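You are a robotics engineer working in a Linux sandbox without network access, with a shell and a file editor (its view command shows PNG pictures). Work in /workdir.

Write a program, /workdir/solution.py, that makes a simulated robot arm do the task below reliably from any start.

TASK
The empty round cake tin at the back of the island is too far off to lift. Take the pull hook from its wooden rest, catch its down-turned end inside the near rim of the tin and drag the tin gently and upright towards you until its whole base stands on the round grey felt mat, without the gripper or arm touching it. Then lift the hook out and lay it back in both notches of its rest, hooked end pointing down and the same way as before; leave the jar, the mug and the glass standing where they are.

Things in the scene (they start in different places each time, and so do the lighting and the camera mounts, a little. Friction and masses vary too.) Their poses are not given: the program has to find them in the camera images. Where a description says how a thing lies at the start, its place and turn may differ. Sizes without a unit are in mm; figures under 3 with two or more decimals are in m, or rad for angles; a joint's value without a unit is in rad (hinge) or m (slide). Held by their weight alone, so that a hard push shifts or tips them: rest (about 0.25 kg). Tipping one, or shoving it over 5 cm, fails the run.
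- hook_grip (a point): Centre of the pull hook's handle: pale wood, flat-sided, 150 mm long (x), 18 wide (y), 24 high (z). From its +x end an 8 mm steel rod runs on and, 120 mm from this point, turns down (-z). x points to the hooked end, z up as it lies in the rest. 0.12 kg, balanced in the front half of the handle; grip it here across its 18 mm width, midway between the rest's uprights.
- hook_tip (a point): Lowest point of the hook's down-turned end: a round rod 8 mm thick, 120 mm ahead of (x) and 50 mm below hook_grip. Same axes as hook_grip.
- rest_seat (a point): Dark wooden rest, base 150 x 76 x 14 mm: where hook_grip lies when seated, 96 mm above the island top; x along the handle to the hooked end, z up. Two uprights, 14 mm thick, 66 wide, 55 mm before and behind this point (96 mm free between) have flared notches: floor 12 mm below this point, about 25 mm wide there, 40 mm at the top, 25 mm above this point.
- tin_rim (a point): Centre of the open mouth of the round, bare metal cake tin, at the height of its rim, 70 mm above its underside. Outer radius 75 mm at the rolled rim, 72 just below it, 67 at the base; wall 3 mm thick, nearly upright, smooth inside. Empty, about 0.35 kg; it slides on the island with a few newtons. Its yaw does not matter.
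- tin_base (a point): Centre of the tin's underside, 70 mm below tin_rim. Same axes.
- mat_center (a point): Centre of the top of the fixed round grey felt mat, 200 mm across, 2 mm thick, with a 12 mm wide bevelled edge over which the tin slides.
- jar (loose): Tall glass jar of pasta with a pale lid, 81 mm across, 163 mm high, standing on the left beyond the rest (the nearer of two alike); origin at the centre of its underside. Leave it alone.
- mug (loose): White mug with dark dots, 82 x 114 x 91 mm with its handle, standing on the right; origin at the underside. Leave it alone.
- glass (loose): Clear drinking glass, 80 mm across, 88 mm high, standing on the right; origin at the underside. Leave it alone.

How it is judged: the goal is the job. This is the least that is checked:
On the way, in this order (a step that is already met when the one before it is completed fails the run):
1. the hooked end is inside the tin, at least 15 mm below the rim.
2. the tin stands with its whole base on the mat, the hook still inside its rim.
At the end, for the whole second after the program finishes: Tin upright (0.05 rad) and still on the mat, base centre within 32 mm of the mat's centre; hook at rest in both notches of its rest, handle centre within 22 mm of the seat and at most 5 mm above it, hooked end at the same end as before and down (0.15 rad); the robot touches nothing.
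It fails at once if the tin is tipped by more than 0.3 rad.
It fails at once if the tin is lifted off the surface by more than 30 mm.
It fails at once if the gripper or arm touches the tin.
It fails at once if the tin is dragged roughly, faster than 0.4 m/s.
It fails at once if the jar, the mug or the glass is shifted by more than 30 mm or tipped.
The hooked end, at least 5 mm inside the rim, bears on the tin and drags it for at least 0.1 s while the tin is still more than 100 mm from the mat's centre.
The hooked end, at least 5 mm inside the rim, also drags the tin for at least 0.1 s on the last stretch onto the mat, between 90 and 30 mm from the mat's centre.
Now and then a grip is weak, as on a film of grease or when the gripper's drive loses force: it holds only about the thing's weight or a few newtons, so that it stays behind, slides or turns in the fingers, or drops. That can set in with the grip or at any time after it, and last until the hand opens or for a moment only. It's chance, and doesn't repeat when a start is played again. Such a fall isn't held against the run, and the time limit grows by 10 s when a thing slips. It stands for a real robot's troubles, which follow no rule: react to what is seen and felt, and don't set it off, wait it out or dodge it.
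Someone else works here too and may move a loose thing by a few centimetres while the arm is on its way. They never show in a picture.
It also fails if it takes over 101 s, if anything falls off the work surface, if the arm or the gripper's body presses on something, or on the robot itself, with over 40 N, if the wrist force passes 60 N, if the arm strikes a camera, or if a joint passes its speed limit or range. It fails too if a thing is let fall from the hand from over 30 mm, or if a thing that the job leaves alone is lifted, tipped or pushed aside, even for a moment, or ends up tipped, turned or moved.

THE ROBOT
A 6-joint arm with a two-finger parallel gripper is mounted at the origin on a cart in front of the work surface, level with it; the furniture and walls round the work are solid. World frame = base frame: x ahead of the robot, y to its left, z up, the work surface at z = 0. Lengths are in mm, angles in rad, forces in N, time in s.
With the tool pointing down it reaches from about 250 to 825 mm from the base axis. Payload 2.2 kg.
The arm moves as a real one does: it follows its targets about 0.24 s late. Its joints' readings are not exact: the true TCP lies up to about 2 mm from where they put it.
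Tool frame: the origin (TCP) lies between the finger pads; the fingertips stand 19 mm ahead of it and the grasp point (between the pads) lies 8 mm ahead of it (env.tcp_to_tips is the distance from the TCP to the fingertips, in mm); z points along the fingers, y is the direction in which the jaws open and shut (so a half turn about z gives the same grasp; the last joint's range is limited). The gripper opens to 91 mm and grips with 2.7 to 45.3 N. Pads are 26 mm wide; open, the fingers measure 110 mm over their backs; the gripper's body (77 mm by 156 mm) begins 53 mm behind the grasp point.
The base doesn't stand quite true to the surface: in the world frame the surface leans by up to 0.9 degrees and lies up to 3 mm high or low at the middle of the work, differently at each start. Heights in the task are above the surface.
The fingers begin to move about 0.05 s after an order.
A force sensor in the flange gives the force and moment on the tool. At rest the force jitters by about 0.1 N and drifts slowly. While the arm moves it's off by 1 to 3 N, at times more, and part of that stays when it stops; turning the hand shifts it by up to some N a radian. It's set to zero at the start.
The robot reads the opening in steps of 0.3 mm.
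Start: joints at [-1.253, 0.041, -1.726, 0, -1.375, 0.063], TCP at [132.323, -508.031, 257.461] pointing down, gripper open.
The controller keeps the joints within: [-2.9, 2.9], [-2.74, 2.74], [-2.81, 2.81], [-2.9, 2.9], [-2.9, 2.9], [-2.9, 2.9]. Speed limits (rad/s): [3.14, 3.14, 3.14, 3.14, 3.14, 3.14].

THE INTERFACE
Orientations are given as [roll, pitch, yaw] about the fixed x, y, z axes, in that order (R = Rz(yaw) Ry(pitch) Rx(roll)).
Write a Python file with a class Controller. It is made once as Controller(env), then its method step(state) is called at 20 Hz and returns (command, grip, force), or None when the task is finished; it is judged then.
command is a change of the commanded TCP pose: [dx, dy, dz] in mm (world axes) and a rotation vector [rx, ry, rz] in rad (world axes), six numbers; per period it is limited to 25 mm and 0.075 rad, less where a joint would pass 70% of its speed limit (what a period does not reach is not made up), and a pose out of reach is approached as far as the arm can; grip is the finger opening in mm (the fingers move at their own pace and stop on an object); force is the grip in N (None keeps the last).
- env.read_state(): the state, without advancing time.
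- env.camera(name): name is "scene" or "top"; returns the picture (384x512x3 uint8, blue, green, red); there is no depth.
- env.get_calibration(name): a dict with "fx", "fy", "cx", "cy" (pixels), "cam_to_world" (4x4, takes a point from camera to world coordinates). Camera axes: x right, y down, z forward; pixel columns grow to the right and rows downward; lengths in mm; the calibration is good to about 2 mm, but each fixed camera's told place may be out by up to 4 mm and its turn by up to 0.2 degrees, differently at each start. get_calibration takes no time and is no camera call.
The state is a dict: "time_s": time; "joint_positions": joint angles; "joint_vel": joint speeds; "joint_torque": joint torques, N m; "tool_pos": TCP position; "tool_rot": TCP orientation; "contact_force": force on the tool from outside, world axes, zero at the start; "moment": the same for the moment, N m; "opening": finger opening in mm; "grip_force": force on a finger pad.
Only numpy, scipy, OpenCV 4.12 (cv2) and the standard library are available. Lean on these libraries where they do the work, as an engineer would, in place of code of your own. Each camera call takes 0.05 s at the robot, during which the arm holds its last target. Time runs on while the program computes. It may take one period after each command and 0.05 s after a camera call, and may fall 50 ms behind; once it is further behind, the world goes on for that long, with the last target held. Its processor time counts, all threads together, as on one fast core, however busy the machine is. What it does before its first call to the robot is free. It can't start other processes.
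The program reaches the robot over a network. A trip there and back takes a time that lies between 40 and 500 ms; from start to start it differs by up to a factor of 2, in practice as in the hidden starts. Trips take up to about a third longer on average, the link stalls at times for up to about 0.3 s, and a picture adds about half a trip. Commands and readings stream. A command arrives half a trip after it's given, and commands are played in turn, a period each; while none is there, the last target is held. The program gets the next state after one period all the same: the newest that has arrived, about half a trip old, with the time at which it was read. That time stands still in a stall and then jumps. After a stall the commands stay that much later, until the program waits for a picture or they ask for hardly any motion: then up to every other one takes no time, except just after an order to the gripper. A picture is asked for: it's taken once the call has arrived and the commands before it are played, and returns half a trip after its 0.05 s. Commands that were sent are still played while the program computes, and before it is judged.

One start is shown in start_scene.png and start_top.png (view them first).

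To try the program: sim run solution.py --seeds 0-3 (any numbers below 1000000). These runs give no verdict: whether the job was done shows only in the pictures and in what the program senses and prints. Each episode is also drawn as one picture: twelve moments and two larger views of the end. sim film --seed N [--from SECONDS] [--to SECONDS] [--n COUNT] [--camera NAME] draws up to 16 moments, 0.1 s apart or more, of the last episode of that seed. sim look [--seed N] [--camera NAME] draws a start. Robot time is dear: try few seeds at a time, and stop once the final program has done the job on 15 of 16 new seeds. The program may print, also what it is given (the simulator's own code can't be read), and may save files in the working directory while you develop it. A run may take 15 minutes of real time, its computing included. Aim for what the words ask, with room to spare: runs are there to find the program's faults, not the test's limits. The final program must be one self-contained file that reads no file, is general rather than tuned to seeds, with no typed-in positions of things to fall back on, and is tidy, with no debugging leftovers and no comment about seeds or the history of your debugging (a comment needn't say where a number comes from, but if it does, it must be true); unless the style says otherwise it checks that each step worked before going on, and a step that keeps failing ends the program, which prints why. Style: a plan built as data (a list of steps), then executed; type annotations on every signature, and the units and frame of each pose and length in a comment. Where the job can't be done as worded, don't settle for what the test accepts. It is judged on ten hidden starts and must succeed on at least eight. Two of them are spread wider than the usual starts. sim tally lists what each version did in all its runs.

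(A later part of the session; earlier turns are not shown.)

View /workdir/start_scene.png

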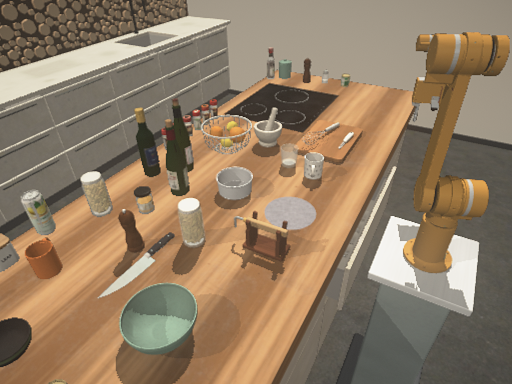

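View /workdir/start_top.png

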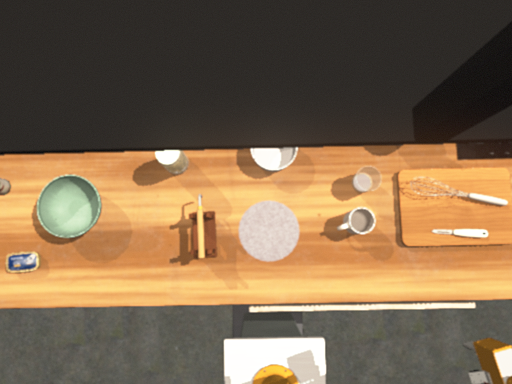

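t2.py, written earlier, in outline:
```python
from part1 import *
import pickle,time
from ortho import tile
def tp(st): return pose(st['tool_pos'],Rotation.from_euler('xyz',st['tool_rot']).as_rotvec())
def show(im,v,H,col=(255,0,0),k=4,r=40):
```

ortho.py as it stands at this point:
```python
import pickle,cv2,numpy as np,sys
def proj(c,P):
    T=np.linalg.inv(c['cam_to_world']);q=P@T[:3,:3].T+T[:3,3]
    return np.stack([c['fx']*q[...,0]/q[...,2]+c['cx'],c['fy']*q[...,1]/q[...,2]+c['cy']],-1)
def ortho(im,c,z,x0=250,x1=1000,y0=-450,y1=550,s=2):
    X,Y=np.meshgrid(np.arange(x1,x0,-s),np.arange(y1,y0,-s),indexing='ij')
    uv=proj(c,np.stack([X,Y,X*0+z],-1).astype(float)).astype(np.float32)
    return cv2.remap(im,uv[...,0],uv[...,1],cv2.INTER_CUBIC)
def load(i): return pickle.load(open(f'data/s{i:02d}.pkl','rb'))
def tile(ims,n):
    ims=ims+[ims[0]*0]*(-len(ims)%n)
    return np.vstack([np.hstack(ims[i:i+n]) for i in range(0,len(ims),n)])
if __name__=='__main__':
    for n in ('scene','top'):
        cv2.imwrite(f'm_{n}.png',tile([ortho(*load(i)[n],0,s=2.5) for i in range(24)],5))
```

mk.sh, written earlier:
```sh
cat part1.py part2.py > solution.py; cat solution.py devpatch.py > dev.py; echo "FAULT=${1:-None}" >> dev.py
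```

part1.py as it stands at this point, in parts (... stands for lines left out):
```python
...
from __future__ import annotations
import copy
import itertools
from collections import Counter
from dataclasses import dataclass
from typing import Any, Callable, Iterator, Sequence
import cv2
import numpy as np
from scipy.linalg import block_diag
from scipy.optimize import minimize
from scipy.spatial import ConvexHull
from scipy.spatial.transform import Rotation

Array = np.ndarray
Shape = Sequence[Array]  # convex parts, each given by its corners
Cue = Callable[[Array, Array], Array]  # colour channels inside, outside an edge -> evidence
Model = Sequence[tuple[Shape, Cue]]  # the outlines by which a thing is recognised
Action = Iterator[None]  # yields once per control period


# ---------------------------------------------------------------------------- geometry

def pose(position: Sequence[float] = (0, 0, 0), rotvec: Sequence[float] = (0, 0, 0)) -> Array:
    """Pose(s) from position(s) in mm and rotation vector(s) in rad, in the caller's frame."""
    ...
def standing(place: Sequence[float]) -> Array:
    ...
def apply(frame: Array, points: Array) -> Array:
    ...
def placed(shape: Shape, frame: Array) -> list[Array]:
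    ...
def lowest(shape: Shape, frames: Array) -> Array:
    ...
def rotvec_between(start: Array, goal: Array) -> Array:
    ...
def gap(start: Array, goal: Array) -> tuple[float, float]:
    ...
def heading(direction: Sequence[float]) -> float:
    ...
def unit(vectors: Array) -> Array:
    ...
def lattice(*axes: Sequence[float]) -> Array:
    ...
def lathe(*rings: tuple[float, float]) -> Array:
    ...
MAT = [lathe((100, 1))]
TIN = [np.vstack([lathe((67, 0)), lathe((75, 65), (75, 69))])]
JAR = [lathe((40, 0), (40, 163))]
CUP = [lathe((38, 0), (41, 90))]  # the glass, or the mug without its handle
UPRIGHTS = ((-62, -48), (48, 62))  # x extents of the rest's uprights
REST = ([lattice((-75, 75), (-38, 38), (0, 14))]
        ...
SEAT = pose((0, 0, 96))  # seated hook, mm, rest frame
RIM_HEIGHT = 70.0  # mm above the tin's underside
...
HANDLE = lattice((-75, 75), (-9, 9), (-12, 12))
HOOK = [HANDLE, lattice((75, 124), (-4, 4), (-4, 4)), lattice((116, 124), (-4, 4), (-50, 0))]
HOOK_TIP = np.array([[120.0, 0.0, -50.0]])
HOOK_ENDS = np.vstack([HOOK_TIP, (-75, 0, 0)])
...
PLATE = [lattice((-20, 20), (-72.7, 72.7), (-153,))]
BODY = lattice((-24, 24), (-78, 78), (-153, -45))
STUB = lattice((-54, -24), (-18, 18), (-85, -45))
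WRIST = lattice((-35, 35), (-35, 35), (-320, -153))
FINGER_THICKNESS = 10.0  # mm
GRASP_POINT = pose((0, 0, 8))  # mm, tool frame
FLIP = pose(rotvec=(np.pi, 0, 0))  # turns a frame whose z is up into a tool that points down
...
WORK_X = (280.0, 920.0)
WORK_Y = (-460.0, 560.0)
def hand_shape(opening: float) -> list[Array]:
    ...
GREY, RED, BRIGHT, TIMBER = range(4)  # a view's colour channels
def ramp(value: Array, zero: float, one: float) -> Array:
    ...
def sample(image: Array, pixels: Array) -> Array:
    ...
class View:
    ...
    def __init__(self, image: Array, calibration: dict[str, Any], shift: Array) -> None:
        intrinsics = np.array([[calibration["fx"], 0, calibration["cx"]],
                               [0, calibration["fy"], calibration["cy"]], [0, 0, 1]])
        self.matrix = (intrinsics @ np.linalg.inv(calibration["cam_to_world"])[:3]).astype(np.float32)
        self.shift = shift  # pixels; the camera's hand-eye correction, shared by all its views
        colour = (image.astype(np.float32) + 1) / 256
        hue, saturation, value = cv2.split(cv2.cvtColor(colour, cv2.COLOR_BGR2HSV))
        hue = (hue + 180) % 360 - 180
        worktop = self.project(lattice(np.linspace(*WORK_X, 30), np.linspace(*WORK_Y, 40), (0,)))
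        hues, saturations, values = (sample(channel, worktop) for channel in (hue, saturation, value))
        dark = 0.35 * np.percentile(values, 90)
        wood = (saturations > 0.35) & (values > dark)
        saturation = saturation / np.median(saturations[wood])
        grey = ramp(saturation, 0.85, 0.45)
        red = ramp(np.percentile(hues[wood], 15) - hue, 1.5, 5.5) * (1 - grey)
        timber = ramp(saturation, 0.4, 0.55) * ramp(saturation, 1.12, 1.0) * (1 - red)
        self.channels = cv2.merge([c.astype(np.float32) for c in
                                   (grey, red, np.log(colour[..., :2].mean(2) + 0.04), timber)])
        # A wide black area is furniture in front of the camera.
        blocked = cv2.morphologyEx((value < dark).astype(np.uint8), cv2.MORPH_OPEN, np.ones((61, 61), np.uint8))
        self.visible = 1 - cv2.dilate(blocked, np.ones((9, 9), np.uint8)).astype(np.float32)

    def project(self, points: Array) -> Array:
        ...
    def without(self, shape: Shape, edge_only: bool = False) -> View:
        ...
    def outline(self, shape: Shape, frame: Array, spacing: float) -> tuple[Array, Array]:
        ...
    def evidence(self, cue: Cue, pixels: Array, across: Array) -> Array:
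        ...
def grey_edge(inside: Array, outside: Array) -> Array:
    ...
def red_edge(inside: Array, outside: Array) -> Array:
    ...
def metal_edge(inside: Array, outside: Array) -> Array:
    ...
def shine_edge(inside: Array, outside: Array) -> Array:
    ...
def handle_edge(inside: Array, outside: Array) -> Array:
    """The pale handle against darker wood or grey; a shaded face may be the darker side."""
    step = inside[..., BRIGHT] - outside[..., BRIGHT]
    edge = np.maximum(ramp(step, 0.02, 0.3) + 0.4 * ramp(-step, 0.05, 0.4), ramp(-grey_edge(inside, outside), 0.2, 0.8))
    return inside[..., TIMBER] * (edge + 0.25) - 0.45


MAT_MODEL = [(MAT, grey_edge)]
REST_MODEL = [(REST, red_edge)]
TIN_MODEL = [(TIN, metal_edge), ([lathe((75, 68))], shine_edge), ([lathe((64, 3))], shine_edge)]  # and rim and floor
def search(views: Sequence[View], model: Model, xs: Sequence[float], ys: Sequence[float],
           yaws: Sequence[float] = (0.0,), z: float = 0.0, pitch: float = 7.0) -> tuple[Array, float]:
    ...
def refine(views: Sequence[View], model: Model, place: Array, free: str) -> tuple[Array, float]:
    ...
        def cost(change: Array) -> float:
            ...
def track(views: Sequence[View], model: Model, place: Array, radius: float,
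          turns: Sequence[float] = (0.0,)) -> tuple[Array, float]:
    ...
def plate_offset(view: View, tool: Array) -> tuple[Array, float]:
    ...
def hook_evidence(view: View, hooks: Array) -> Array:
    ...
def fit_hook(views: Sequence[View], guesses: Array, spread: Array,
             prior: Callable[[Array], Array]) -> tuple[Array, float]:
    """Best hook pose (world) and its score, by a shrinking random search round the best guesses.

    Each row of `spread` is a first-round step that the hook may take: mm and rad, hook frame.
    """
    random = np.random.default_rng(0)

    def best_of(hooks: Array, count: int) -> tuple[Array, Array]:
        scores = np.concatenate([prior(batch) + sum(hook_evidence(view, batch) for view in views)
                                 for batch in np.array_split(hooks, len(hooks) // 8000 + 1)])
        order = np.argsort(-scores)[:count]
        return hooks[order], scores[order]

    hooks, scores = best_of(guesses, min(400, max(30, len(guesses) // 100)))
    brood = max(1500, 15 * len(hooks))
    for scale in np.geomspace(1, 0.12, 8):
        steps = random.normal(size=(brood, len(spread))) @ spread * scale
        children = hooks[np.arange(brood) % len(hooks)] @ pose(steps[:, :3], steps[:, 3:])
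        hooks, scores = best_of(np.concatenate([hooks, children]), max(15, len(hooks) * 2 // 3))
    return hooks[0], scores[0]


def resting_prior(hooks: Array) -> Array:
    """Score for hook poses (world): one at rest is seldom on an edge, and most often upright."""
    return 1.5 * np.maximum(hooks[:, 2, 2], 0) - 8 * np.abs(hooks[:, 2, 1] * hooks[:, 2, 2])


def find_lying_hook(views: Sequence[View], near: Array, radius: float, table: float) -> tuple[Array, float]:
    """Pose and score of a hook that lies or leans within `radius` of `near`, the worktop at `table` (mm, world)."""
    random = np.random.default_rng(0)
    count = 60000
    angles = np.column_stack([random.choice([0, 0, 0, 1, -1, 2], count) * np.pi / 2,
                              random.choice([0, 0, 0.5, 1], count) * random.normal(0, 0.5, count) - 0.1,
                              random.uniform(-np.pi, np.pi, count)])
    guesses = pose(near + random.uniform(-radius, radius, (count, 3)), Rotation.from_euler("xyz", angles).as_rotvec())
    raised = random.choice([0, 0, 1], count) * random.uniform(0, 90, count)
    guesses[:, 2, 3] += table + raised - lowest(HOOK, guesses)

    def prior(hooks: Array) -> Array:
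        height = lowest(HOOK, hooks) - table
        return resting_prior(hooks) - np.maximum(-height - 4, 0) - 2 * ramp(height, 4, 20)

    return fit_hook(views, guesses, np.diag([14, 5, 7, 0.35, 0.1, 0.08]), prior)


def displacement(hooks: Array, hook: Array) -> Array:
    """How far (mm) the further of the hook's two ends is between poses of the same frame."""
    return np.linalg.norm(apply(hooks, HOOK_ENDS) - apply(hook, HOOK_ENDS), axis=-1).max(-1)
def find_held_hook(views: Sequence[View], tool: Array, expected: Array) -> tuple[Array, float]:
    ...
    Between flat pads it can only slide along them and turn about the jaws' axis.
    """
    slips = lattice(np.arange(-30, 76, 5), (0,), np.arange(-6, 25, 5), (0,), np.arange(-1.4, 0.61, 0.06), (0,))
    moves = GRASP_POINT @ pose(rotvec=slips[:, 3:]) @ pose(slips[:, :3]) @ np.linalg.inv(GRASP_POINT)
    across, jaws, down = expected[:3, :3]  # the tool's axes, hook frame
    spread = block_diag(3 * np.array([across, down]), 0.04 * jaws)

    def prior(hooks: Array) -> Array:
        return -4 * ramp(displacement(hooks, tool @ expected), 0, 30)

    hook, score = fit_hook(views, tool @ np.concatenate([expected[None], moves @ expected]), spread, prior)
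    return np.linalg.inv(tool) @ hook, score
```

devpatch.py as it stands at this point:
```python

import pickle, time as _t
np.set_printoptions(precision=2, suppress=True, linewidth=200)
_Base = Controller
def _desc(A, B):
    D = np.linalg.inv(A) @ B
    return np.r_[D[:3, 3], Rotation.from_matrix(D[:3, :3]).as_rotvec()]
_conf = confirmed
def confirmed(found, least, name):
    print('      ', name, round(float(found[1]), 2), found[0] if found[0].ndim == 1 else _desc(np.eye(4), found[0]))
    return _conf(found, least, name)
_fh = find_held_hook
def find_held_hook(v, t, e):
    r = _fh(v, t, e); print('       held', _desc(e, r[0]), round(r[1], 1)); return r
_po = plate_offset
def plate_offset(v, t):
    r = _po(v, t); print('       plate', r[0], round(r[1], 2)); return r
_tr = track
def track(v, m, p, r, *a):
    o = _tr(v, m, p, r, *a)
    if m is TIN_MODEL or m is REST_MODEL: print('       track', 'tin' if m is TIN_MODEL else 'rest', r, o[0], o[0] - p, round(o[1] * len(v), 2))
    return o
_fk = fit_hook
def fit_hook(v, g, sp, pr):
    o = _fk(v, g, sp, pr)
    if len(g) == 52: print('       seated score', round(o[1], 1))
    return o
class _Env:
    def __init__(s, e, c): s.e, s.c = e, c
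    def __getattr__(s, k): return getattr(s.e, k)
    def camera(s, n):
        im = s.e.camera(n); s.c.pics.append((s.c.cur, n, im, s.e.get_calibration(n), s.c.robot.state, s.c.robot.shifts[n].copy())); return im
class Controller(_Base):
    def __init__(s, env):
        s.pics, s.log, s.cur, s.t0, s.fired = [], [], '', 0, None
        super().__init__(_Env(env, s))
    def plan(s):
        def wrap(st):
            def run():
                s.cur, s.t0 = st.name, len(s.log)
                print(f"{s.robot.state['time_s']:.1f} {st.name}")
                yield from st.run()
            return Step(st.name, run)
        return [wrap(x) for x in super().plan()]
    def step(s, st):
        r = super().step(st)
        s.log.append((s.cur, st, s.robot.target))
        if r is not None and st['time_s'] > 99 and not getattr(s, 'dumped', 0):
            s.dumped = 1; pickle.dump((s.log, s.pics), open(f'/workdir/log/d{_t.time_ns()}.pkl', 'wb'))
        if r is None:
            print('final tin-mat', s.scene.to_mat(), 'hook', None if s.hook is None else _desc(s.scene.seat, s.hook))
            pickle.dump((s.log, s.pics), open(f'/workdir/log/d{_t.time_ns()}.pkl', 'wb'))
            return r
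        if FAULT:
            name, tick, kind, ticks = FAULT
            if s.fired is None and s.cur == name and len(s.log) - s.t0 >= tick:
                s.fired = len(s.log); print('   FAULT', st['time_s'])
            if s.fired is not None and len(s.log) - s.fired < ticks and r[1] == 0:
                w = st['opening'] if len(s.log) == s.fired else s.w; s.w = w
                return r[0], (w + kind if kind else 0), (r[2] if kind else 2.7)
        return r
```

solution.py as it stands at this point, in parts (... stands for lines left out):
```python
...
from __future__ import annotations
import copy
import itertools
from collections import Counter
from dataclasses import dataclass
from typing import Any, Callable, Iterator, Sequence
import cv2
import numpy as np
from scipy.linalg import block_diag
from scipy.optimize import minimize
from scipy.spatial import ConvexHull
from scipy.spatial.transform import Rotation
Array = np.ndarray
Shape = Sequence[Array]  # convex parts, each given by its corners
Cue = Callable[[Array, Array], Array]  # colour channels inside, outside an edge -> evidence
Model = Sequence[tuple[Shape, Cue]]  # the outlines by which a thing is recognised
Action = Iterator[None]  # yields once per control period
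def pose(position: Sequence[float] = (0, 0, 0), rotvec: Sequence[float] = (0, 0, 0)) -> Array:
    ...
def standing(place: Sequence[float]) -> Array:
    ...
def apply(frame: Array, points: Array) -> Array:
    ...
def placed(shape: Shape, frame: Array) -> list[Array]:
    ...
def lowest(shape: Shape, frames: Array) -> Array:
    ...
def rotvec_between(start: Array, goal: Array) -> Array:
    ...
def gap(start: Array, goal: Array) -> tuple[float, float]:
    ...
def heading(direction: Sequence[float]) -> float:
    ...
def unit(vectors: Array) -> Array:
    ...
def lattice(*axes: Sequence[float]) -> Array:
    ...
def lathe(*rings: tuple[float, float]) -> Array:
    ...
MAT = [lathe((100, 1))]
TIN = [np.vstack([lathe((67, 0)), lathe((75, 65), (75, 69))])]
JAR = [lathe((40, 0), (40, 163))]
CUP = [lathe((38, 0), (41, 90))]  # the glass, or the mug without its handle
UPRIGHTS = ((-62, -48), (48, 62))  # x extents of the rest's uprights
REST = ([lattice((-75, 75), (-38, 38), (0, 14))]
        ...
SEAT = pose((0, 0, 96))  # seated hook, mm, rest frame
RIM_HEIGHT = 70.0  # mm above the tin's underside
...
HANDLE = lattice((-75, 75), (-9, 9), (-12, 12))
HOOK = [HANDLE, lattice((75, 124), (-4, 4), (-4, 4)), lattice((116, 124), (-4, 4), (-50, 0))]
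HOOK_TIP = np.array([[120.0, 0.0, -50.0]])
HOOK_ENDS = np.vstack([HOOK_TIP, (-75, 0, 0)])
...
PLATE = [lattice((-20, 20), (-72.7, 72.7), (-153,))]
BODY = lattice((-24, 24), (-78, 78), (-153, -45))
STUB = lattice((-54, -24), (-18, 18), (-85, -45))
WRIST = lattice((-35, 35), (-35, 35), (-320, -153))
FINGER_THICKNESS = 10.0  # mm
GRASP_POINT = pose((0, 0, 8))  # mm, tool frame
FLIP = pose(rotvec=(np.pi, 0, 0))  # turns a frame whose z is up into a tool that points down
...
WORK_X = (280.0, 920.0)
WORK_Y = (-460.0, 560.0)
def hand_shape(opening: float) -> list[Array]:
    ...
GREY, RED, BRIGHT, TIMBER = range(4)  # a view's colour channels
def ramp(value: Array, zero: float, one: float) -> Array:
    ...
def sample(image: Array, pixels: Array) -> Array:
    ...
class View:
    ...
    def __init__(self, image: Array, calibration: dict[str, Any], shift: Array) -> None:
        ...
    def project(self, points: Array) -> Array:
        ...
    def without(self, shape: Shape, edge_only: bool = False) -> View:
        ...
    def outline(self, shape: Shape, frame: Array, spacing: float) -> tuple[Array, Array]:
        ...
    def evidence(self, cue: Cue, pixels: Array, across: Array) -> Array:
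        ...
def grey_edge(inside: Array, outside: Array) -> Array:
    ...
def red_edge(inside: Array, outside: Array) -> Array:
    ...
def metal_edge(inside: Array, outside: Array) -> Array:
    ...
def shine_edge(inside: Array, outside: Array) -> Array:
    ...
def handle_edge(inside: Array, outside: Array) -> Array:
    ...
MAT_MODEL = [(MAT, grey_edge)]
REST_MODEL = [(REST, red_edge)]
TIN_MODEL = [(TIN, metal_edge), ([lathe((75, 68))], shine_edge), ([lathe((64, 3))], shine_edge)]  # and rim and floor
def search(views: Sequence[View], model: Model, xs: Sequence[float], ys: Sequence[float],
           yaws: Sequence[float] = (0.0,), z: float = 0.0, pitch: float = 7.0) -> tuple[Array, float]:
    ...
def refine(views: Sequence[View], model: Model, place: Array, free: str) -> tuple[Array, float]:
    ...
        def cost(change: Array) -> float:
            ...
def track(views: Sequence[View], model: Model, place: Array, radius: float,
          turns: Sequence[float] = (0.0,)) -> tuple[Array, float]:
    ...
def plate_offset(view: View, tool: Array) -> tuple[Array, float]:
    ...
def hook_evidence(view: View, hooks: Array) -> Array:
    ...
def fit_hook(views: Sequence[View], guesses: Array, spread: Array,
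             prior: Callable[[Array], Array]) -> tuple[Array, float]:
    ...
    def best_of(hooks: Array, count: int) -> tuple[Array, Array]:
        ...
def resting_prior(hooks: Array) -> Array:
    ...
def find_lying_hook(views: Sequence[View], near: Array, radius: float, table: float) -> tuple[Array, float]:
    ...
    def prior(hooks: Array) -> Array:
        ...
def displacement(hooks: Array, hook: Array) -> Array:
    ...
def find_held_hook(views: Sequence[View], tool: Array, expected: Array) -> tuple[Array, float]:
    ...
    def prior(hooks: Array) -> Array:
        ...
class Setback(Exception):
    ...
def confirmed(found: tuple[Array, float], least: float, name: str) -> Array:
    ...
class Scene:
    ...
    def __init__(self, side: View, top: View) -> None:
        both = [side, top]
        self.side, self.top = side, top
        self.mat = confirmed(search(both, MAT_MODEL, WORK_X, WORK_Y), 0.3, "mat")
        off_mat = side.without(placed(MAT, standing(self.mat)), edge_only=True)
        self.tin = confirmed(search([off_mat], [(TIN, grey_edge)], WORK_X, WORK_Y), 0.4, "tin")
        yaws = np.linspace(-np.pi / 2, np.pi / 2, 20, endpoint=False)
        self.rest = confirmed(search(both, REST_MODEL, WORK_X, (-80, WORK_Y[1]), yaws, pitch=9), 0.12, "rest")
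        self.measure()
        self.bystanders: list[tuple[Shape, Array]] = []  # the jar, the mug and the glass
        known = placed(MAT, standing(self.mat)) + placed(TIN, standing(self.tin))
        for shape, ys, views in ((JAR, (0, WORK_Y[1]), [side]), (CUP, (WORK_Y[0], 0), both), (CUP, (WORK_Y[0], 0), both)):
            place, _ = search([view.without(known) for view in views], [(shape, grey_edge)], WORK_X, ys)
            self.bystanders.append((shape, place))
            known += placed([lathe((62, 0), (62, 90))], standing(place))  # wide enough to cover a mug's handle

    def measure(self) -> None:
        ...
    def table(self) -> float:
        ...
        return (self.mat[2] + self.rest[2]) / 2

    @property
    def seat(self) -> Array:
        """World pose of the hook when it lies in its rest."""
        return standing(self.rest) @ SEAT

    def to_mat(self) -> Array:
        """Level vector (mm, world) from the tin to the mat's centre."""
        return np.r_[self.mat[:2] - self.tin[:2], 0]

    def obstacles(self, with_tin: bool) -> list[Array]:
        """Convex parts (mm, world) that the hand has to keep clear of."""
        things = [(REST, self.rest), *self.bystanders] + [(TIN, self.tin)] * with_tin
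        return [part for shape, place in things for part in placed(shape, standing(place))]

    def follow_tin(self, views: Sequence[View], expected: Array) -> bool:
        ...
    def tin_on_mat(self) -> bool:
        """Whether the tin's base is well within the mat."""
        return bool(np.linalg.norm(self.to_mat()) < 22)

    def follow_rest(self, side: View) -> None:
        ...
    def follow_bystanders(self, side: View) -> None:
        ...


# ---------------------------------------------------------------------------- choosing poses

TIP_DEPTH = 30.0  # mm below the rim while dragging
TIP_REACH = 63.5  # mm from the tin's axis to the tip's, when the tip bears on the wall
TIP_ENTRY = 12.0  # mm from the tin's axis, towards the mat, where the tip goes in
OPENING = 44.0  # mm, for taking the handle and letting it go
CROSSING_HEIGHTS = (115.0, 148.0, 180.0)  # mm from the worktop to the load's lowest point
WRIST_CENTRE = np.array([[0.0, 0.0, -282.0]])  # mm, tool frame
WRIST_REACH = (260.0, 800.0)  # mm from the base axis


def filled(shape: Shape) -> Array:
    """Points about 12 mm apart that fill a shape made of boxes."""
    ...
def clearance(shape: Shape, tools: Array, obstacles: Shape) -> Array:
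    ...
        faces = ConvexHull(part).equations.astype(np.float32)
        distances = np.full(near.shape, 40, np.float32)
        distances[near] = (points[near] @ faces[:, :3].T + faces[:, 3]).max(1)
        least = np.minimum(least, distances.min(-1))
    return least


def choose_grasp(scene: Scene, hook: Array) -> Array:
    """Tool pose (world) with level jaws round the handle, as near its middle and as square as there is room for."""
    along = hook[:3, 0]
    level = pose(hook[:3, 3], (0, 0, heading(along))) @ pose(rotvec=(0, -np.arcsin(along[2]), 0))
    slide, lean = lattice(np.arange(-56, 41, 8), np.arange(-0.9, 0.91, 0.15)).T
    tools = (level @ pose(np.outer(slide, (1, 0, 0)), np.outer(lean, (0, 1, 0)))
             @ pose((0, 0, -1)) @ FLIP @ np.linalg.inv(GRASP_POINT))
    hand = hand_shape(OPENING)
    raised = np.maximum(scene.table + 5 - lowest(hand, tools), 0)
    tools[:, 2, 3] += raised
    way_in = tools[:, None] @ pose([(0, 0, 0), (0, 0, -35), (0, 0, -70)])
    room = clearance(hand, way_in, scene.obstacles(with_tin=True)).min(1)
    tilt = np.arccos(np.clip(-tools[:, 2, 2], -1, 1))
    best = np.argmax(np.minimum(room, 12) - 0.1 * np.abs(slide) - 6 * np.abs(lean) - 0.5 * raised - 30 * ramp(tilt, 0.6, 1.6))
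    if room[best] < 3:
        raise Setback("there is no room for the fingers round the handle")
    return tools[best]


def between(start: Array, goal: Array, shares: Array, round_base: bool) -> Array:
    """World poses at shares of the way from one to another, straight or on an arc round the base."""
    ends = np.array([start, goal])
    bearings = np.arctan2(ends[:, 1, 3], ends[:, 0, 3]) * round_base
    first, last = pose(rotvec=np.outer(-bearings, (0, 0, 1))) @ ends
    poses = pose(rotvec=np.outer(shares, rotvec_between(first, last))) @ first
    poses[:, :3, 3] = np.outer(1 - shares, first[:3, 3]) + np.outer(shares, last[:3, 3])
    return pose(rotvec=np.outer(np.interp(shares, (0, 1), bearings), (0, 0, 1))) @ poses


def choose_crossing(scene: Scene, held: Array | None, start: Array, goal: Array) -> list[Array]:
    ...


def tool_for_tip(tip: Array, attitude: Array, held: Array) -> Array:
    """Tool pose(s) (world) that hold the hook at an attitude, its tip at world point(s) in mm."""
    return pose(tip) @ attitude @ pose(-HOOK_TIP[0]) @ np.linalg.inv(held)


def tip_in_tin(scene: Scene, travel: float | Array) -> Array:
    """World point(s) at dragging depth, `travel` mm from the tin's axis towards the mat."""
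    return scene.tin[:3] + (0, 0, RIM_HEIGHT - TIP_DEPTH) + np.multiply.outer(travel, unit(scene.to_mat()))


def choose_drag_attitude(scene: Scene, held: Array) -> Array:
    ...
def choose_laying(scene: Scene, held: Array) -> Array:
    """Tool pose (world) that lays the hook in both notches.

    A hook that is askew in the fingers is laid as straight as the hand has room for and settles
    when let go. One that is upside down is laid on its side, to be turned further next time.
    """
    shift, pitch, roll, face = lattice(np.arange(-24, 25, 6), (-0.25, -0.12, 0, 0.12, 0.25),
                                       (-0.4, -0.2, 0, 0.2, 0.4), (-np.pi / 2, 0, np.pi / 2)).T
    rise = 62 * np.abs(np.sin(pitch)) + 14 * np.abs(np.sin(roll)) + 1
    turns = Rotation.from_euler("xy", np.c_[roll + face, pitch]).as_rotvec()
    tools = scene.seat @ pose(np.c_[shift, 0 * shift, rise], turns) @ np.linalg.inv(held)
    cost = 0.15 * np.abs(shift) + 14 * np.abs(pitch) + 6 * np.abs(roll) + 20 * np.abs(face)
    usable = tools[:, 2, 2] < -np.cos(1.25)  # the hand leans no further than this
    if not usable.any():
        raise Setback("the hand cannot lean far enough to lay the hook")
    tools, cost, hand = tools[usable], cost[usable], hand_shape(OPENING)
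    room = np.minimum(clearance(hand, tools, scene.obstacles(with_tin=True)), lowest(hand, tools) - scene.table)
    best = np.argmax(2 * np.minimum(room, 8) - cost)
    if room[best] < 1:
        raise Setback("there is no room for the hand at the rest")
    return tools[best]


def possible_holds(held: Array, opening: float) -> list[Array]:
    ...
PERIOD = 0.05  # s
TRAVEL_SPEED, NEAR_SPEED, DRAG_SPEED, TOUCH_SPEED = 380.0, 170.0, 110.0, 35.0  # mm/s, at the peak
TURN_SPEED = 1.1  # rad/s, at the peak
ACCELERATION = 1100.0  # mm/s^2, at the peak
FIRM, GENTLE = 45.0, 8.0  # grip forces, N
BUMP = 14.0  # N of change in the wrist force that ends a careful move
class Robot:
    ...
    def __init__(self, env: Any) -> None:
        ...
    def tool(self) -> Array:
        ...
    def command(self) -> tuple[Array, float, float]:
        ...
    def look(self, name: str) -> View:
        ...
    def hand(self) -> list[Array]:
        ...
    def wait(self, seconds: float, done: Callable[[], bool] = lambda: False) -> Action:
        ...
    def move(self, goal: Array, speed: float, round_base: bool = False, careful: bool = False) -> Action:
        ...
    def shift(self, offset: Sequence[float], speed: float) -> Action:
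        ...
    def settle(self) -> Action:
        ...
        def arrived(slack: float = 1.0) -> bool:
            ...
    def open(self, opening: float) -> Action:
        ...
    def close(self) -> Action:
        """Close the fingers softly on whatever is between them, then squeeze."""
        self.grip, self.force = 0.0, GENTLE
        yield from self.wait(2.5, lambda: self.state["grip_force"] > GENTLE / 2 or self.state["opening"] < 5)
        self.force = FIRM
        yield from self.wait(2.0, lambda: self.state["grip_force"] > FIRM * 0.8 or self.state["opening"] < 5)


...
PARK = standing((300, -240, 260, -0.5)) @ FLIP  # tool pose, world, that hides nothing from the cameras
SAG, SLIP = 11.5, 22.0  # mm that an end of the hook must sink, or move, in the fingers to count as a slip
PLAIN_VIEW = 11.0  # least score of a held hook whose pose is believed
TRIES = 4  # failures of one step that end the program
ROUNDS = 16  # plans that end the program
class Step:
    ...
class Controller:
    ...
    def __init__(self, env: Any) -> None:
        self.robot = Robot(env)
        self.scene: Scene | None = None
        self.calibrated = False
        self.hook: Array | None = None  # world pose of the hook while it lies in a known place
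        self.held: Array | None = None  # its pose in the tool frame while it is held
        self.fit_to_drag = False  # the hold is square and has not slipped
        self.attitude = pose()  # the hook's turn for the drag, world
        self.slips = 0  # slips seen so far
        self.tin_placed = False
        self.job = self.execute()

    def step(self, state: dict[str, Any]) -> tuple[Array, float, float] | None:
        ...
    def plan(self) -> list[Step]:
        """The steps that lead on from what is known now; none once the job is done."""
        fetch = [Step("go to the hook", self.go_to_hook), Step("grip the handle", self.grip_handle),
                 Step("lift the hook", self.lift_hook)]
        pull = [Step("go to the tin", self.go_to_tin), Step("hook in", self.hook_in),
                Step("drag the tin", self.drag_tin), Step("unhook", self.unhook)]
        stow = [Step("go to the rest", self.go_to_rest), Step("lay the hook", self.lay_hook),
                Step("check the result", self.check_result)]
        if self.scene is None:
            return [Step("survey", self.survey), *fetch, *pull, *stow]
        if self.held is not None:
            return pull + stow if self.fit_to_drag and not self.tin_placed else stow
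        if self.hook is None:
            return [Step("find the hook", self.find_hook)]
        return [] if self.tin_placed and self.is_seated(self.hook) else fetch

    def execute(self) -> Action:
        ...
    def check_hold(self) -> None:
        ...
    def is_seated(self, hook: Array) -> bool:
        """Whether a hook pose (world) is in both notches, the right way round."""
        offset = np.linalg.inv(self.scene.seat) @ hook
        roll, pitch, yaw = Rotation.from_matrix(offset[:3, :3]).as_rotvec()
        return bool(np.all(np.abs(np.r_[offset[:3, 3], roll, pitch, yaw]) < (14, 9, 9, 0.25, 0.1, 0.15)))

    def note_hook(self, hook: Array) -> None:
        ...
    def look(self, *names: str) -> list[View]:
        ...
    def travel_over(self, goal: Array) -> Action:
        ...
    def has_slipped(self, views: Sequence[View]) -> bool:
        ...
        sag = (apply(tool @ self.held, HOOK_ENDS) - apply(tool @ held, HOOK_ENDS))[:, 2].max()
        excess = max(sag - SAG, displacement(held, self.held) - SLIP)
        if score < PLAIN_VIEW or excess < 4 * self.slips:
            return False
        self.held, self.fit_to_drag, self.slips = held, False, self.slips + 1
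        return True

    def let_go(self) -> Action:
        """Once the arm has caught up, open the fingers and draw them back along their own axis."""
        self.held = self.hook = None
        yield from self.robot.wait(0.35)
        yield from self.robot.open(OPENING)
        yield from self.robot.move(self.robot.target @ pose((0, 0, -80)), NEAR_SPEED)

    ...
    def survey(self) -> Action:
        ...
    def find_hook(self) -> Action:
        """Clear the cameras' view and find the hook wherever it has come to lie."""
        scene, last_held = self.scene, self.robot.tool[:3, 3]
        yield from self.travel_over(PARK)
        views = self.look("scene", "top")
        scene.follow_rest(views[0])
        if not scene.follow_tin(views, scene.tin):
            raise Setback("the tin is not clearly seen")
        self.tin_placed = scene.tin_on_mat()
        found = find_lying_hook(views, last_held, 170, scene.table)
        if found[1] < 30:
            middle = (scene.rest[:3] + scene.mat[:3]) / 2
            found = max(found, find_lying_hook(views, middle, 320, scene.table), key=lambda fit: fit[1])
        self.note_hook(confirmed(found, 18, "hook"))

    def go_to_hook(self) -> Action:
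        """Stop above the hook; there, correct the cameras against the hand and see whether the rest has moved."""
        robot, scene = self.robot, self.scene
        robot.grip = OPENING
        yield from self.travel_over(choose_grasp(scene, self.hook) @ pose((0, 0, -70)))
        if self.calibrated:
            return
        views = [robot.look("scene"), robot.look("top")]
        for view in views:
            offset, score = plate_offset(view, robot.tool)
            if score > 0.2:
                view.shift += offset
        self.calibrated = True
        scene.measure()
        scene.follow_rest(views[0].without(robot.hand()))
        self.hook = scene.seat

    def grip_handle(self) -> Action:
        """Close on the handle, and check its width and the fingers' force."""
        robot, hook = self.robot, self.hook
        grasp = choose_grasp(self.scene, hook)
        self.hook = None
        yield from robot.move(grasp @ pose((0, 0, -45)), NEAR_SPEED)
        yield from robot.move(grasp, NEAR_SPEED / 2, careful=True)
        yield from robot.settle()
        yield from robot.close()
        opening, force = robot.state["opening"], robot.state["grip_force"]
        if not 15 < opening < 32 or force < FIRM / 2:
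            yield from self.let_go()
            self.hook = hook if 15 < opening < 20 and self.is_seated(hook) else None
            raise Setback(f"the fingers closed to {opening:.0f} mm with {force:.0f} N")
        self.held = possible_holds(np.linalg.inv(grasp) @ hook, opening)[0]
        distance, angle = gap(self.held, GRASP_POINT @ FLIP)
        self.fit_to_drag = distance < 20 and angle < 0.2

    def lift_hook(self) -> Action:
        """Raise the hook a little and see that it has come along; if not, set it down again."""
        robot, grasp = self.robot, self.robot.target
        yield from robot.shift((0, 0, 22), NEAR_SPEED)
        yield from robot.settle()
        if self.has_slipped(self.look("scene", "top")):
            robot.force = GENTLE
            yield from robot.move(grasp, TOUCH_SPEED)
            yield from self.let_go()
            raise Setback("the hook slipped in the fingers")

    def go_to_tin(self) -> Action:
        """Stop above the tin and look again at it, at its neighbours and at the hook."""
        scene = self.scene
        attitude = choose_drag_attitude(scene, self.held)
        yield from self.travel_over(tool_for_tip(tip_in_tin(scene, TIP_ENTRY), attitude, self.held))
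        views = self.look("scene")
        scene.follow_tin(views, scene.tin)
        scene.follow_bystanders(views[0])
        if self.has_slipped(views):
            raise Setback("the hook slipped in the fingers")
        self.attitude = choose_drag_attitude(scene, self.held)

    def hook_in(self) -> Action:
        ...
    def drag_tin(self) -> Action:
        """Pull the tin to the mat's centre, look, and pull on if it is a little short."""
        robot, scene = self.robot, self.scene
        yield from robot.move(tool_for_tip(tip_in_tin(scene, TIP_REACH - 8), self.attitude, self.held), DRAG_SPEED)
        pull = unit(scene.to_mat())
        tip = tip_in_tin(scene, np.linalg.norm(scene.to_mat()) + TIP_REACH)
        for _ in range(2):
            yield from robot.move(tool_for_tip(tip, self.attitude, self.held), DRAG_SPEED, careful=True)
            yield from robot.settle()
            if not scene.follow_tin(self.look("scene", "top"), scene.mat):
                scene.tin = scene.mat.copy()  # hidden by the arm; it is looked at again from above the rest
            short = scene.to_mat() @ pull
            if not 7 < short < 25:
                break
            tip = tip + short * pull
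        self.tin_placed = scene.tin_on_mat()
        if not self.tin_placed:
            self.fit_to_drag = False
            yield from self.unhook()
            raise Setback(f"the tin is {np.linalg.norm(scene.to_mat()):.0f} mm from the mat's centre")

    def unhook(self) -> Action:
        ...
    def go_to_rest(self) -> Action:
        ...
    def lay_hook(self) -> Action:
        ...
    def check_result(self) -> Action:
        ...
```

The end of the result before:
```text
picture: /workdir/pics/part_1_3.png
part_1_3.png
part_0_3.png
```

```bash
cd /workdir; python3 - <<'E'
def rep(a,b):
    global s
    assert s.count(a)>=1,a
    s=s.replace(a,b)
def between(a,b,new):
    global s
    i=s.index(a); j=s.index(b,i); s=s[:i]+new+s[j:]
s=open('part1.py').read()
rep('''    return inside[..., TIMBER] * (edge + 0.25) - 0.45
''','''    return inside[..., TIMBER] * (edge + 0.25) - 0.45 * (1 - 0.7 * inside[..., RED])  # the rest may hide it
''')
rep("        self.shift = shift ","        self.eye = np.asarray(calibration[\"cam_to_world\"])[:3, 3]  # mm, world\n        self.shift = shift ")
between("def fit_hook(","    \"\"\"Best hook pose",'''def best_hooks(views: Sequence[View], hooks: Array, count: int, prior: Prior) -> tuple[Array, Array]:
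    """The `count` best of many hook poses (world), and their scores."""
    scores = np.concatenate([prior(batch) + sum(hook_evidence(view, batch) for view in views)
                             for batch in np.array_split(hooks, len(hooks) // 8000 + 1)])
    order = np.argsort(-scores)[:count]
    return hooks[order], scores[order]


def fit_hook(views: Sequence[View], guesses: Array, spread: Array, prior: Prior) -> tuple[Array, float]:
''')
between("\n    def best_of(","    brood = ","    hooks, scores = best_hooks(views, guesses, np.clip(len(guesses) // 150, 30, 250), prior)\n")
rep("best_of(np.concatenate([hooks, children]), max(15, len(hooks) * 2 // 3))","best_hooks(views, np.concatenate([hooks, children]), max(15, len(hooks) * 2 // 3), prior)")
rep("Action = Iterator","Prior = Callable[[Array], Array]  # hook poses -> what is added to their scores\nAction = Iterator")
between("def find_lying_hook","    def prior(hooks: Array) -> Array:\n        height",'''def find_lying_hook(side: View, top: View, near: Array, radius: float, table: float) -> tuple[Array, float]:
    """Pose and score of a hook that lies or leans within `radius` of `near`, the worktop at `table` (mm, world).

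    The top view gives lines on which it may lie; both views then give its height, slope and roll.
    """
    level = table + 40
    headings = pose((*near[:2], level), np.outer(np.arange(-np.pi, np.pi, 0.1), (0, 0, 1)))
    offsets = pose(lattice(np.arange(-radius, radius, 24), np.arange(-radius, radius, 6), (0,)))
    lines, _ = best_hooks([top], (headings[:, None] @ offsets).reshape(-1, 4, 4), 100, resting_prior)
    rays = (top.eye - lines[:, :3, 3]) / (top.eye[2] - level)
    lines = pose(np.arange(-30, 81, 10)[:, None, None] * rays) @ lines
    tilts = Rotation.from_euler("xy", lattice(np.arange(4) * np.pi / 2, np.arange(-0.8, 0.81, 0.2)))
    guesses = (lines.reshape(-1, 1, 4, 4) @ pose(rotvec=tilts.as_rotvec())).reshape(-1, 4, 4)

''')
rep("return fit_hook(views, guesses, np.diag([14, 5, 7, 0.35, 0.1, 0.08]), prior)","return fit_hook([side, top], guesses, np.diag([12, 4, 5, 0.3, 0.08, 0.06]), prior)")
open('part1.py','w').write(s)

s=open('part2.py').read()
rep('''        found = find_lying_hook(views, last_held, 170, scene.table)
        if found[1] < 30:
            middle = (scene.rest[:3] + scene.mat[:3]) / 2
            found = max(found, find_lying_hook(views, middle, 320, scene.table), key=lambda fit: fit[1])
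        self.note_hook(confirmed(found, 18, "hook"))''','''        found = find_lying_hook(*views, last_held, 190, scene.table)
        if found[1] < 32:
            middle = (scene.rest[:3] + scene.mat[:3]) / 2
            found = max(found, find_lying_hook(*views, middle, 330, scene.table), key=lambda fit: fit[1])
        self.note_hook(confirmed(found, 25, "hook"))''')
rep("OPENING = 44.0  # mm, for taking the handle and letting it go\n","OPENING, TIGHT_OPENING, RELEASE = 44.0, 33.0, 64.0  # mm: to take the handle, to take it in a tight spot, to let it go\n")
between("def choose_grasp","def between",'''def choose_grasp(scene: Scene, hook: Array) -> tuple[Array, float]:
    """Tool pose (world) and opening (mm) for level jaws round the handle, as central and square as there is room for."""
    along = hook[:3, 0]
    level = pose(hook[:3, 3], (0, 0, heading(along))) @ pose(rotvec=(0, -np.arcsin(along[2]), 0))
    for opening, slides, leans, least in ((OPENING, (0,), (0,), 10),
                                          (OPENING, np.arange(-64, 65, 8), np.arange(-0.8, 0.81, 0.2), 5),
                                          (TIGHT_OPENING, np.arange(-68, 69, 4), np.arange(-0.8, 0.81, 0.2), 1)):
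        slide, lean = lattice(slides, leans).T
        tools = (level @ pose(np.outer(slide, (1, 0, 0)), np.outer(lean, (0, 1, 0)))
                 @ pose((0, 0, -1)) @ FLIP @ np.linalg.inv(GRASP_POINT))
        hand = hand_shape(opening)
        raised = np.maximum(scene.table + 5 - lowest(hand, tools), 0)
        tools[:, 2, 3] += raised
        room = clearance(hand, tools[:, None] @ pose([(0, 0, 0), (0, 0, -50)]), scene.obstacles(with_tin=True)).min(1)
        tilt = np.arccos(np.clip(-tools[:, 2, 2], -1, 1))
        cost = 0.1 * np.abs(slide) + 6 * np.abs(lean) + 0.5 * raised + 30 * ramp(tilt, 0.6, 1.6)
        best = np.argmax(np.minimum(room, 12) - cost - 100 * (room < least))
        if room[best] >= least:
            return tools[best], opening
    raise Setback("there is no room for the fingers round the handle")


''')
rep('''def tip_in_tin(''','''def room_at_rim(hooks: Array, tins: Array) -> Array:
    """Gap (mm) between the tip of a hook lowered to each pose and the rim of a tin at each place, all world."""
    distance = np.linalg.norm(apply(hooks, HOOK_TIP)[..., 0, :2] - tins[..., :2], axis=-1)
    return np.maximum(distance - 79, TIP_REACH - 4 - distance)


def choose_tin_goal(scene: Scene) -> Array:
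    """The tin's place on the mat: the centre, unless its rim would there be in the way of the seated hook's tip."""
    offsets = lattice(np.arange(-12, 13, 2), np.arange(-12, 13, 2), (0,), (0,))
    sizes = np.linalg.norm(offsets, axis=1)
    room = room_at_rim(scene.seat, scene.mat + offsets)
    return scene.mat + offsets[np.argmax(np.minimum(room, 14) - 0.3 * sizes - 100 * (sizes > 12))]


def tip_in_tin(''')
rep('''    def to_mat(self) -> Array:
        """Level vector (mm, world) from the tin to the mat's centre."""
        return np.r_[self.mat[:2] - self.tin[:2], 0]
''','''    def to_goal(self) -> Array:
        """Level vector (mm, world) from the tin to its goal on the mat."""
        return np.r_[self.goal[:2] - self.tin[:2], 0]
''')
rep("        return bool(np.linalg.norm(self.to_mat()) < 22)","        return bool(np.linalg.norm(self.mat[:2] - self.tin[:2]) < 25)")
rep("to_mat()","to_goal()")
rep("        self.measure()\n        self.bystanders","        self.measure()\n        self.goal = self.mat  # where on the mat the tin is to stand\n        self.bystanders")
rep("        attitude = choose_drag_attitude(scene, self.held)\n","        scene.goal = choose_tin_goal(scene)\n        attitude = choose_drag_attitude(scene, self.held)\n")
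rep('''self.look("scene", "top"), scene.mat):
                scene.tin = scene.mat.copy()''','''self.look("scene", "top"), scene.goal):
                scene.tin = scene.goal''')
rep("mm from the mat's centre\")","mm from its goal on the mat\")")
rep("Pull the tin to the mat's centre,","Pull the tin onto the mat,")
between("    shift, pitch, roll, face = lattice","    if room[best] < 1:",'''    shift, pitch, roll, face = lattice(np.arange(-24, 25, 4), (-0.25, -0.12, 0, 0.12, 0.25),
                                       (-0.4, -0.2, 0, 0.2, 0.4), (-np.pi / 2, 0, np.pi / 2)).T
    rise = 62 * np.abs(np.sin(pitch)) + 8 * np.abs(np.sin(roll)) + 1
    turns = Rotation.from_euler("xy", np.c_[roll + face, pitch]).as_rotvec()
    tools = scene.seat @ pose(np.c_[shift, 0 * shift, rise], turns) @ np.linalg.inv(held)
    cost = 0.2 * np.abs(shift) + 4 * (np.abs(shift) > 12) + 20 * np.abs(pitch) + 12 * np.abs(roll) + 20 * np.abs(face)
    usable = np.flatnonzero(tools[:, 2, 2] < -np.cos(1.25))  # the hand leans no further than this
    if not usable.size:
        raise Setback("the hand cannot lean far enough to lay the hook")
    usable = usable[np.argsort(cost[usable])[:250]]
    tools, cost, hand = tools[usable], cost[usable], hand_shape(RELEASE)
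    room = np.minimum(clearance(hand, tools, scene.obstacles(with_tin=True)), lowest(hand, tools) - scene.table)
    best = np.argmax(2 * np.minimum(room, 8) + np.minimum(room_at_rim(tools @ held, scene.tin), 6) - cost)
''')
rep("< (14, 9, 9,","< (16, 9, 9,")
rep('''        robot.grip = OPENING
        yield from self.travel_over(choose_grasp(scene, self.hook) @ pose((0, 0, -70)))
''','''        grasp, robot.grip = choose_grasp(scene, self.hook)
        yield from self.travel_over(grasp @ pose((0, 0, -70)))
''')
rep("        grasp = choose_grasp(self.scene, hook)\n        self.hook = None\n","        grasp, self.opening = choose_grasp(self.scene, hook)\n        robot.grip, self.hook = self.opening, None\n")
rep("        self.fit_to_drag = False  # the hold","        self.opening = OPENING  # mm, with which the handle was last taken\n        self.fit_to_drag = False  # the hold")
rep("def let_go(self)","def let_go(self, opening: float)")
rep("open the fingers and draw","open the fingers to `opening` mm and draw")
rep("self.robot.open(OPENING)","self.robot.open(opening)")
rep("            yield from self.let_go()","            yield from self.let_go(self.opening)")
rep("        yield from self.let_go()","        yield from self.let_go(RELEASE)")
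rep('self.state["grip_force"] > GENTLE / 2','self.state["grip_force"] > 1.5')
open('part2.py','w').write(s)
d=open('devpatch.py').read().replace("s.scene.to_mat()","(s.scene.mat-s.scene.tin)[:2]"); open('devpatch.py','w').write(d)
E
sh mk.sh; cat > t7.py <<'E'
from solution import *
from t2 import tp,show
from ortho import tile
import pickle,glob,time
ims=[]
for f in sorted(glob.glob('log/[a-z][0-9].pkl')):
    log,pics=pickle.load(open(f,'rb'))
    sh={p[1]:p[5] for p in pics}
    idx=[i for i,p in enumerate(pics) if p[0]=='find the hook' and p[1]=='scene']
    if not idx: continue
    sc=Scene(*[View(p[2],p[3],sh[p[1]]) for p in pics[:2]])
    for i in idx[:3]:
        ps=pics[i:i+2]
        if len(ps)<2: continue
        vs=[View(p[2],p[3],sh[p[1]]).without(placed(hand_shape(0),tp(p[4]))) for p in ps]
        k=max(j for j,l in enumerate(log) if l[1]['time_s']<ps[0][4]['time_s'] and l[0]!='find the hook')
        t=time.process_time();H,s=find_lying_hook(*vs,log[k][1]['tool_pos'],190,sc.table);t=time.process_time()-t
        if s<32: print('  first',s);H,s=find_lying_hook(*vs,(sc.rest[:3]+sc.mat[:3])/2,330,sc.table)
        sc.follow_tin(vs,sc.tin)
        t1=time.process_time()
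        try:
            g,o=choose_grasp(sc,H); held=possible_holds(np.linalg.inv(g)@H,24 if abs(H[2,1])>.7 else 18)[0]; t1=time.process_time()-t1
            r=[o,held[:3,3],round(t1,2)]
            L=choose_laying(sc,held); D=np.linalg.inv(sc.seat)@L@held; r+=['lay',D[:3,3],Rotation.from_matrix(D[:3,:3]).as_euler('xyz')]
        except Setback as e: r=[e]
        print(f,H[:3,3],Rotation.from_matrix(H[:3,:3]).as_euler('xyz'),round(s,1),round(t,2),*r)
        ims+=[show(p[2],v,H,k=3) for p,v in zip(ps,vs)]
cv2.imwrite('z.png',tile(ims,8))
E
OMP_NUM_THREADS=1 OPENBLAS_NUM_THREADS=1 python3 t7.py
```

View /workdir/z.png

```text
log/a0.pkl [426.79 182.44 100.38] [-0.13 -0.01 -0.2 ] 36.1 0.55 44.0 [-0.  0.  7.] 0.0 lay [ 0. -0.  1.] [ 0.  0. -0.]
log/a0.pkl [426.18 183.5   99.33] [-0.05 -0.01 -0.22] 36.3 0.58 44.0 [0. 0. 7.] 0.0 lay [0. 0. 1.] [ 0.  0. -0.]
log/c0.pkl [636.62  39.53  18.25] [1.6  0.04 0.26] 43.5 0.58 44.0 [0.08 0.   8.97] 0.0 lay [-0.    0.    4.12] [0.4 0.  0. ]
log/e0.pkl [444.16 257.13 103.75] [0.03 0.02 0.13] 43.4 0.61 44.0 [-0.  0.  7.] 0.0 lay [ 0. -0.  1.] [ 0.  0. -0.]
log/e0.pkl [446.22 258.59 103.02] [0.03 0.03 0.12] 43.3 0.55 44.0 [0. 0. 7.] 0.0 lay [ 0. -0.  1.] [ 0.  0. -0.]
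log/e0.pkl [474.67  55.73  42.75] [ 0.01 -0.33 -0.29] 41.8 0.55 44.0 [0. 0. 7.] 0.0 lay [-0. -0.  1.] [ 0.  0. -0.]
log/f0.pkl [416.72  45.09  17.22] [-1.47  0.02  0.31] 55.8 0.53 44.0 [ 8.08  0.   10.73] 0.21 lay [-0.    0.    4.12] [-0.4  0.  -0. ]
log/i0.pkl [524.48 320.43  21.13] [-1.64  0.1  -0.31] 46.4 0.55 44.0 [0. 0. 7.] 0.0 lay [ 0.   -0.    4.12] [-0.4  0.   0. ]
log/i0.pkl [380.36 353.01  97.25] [-0.62 -0.01 -0.04] 51.8 0.58 44.0 [0. 0. 7.] 0.0 lay [ 0. -0.  1.] [0. 0. 0.]
log/i0.pkl [379.87 353.3   96.38] [-0.61 -0.01 -0.04] 51.0 0.57 44.0 [-0.  0.  7.] 0.0 lay [-0.  0.  1.] [0. 0. 0.]
log/k0.pkl [496.29 323.29   7.74] [-1.57 -0.02  0.25] 48.0 0.57 33.0 [-57.96   0.    45.08] 0.62 lay [20.    0.    4.12] [-0.4  0.   0. ]
log/l0.pkl [511.67  23.75  41.98] [-0.   -0.38  0.27] 54.5 0.54 44.0 [-0.  0.  7.] 0.0 lay [0. 0. 1.] [0. 0. 0.]
```

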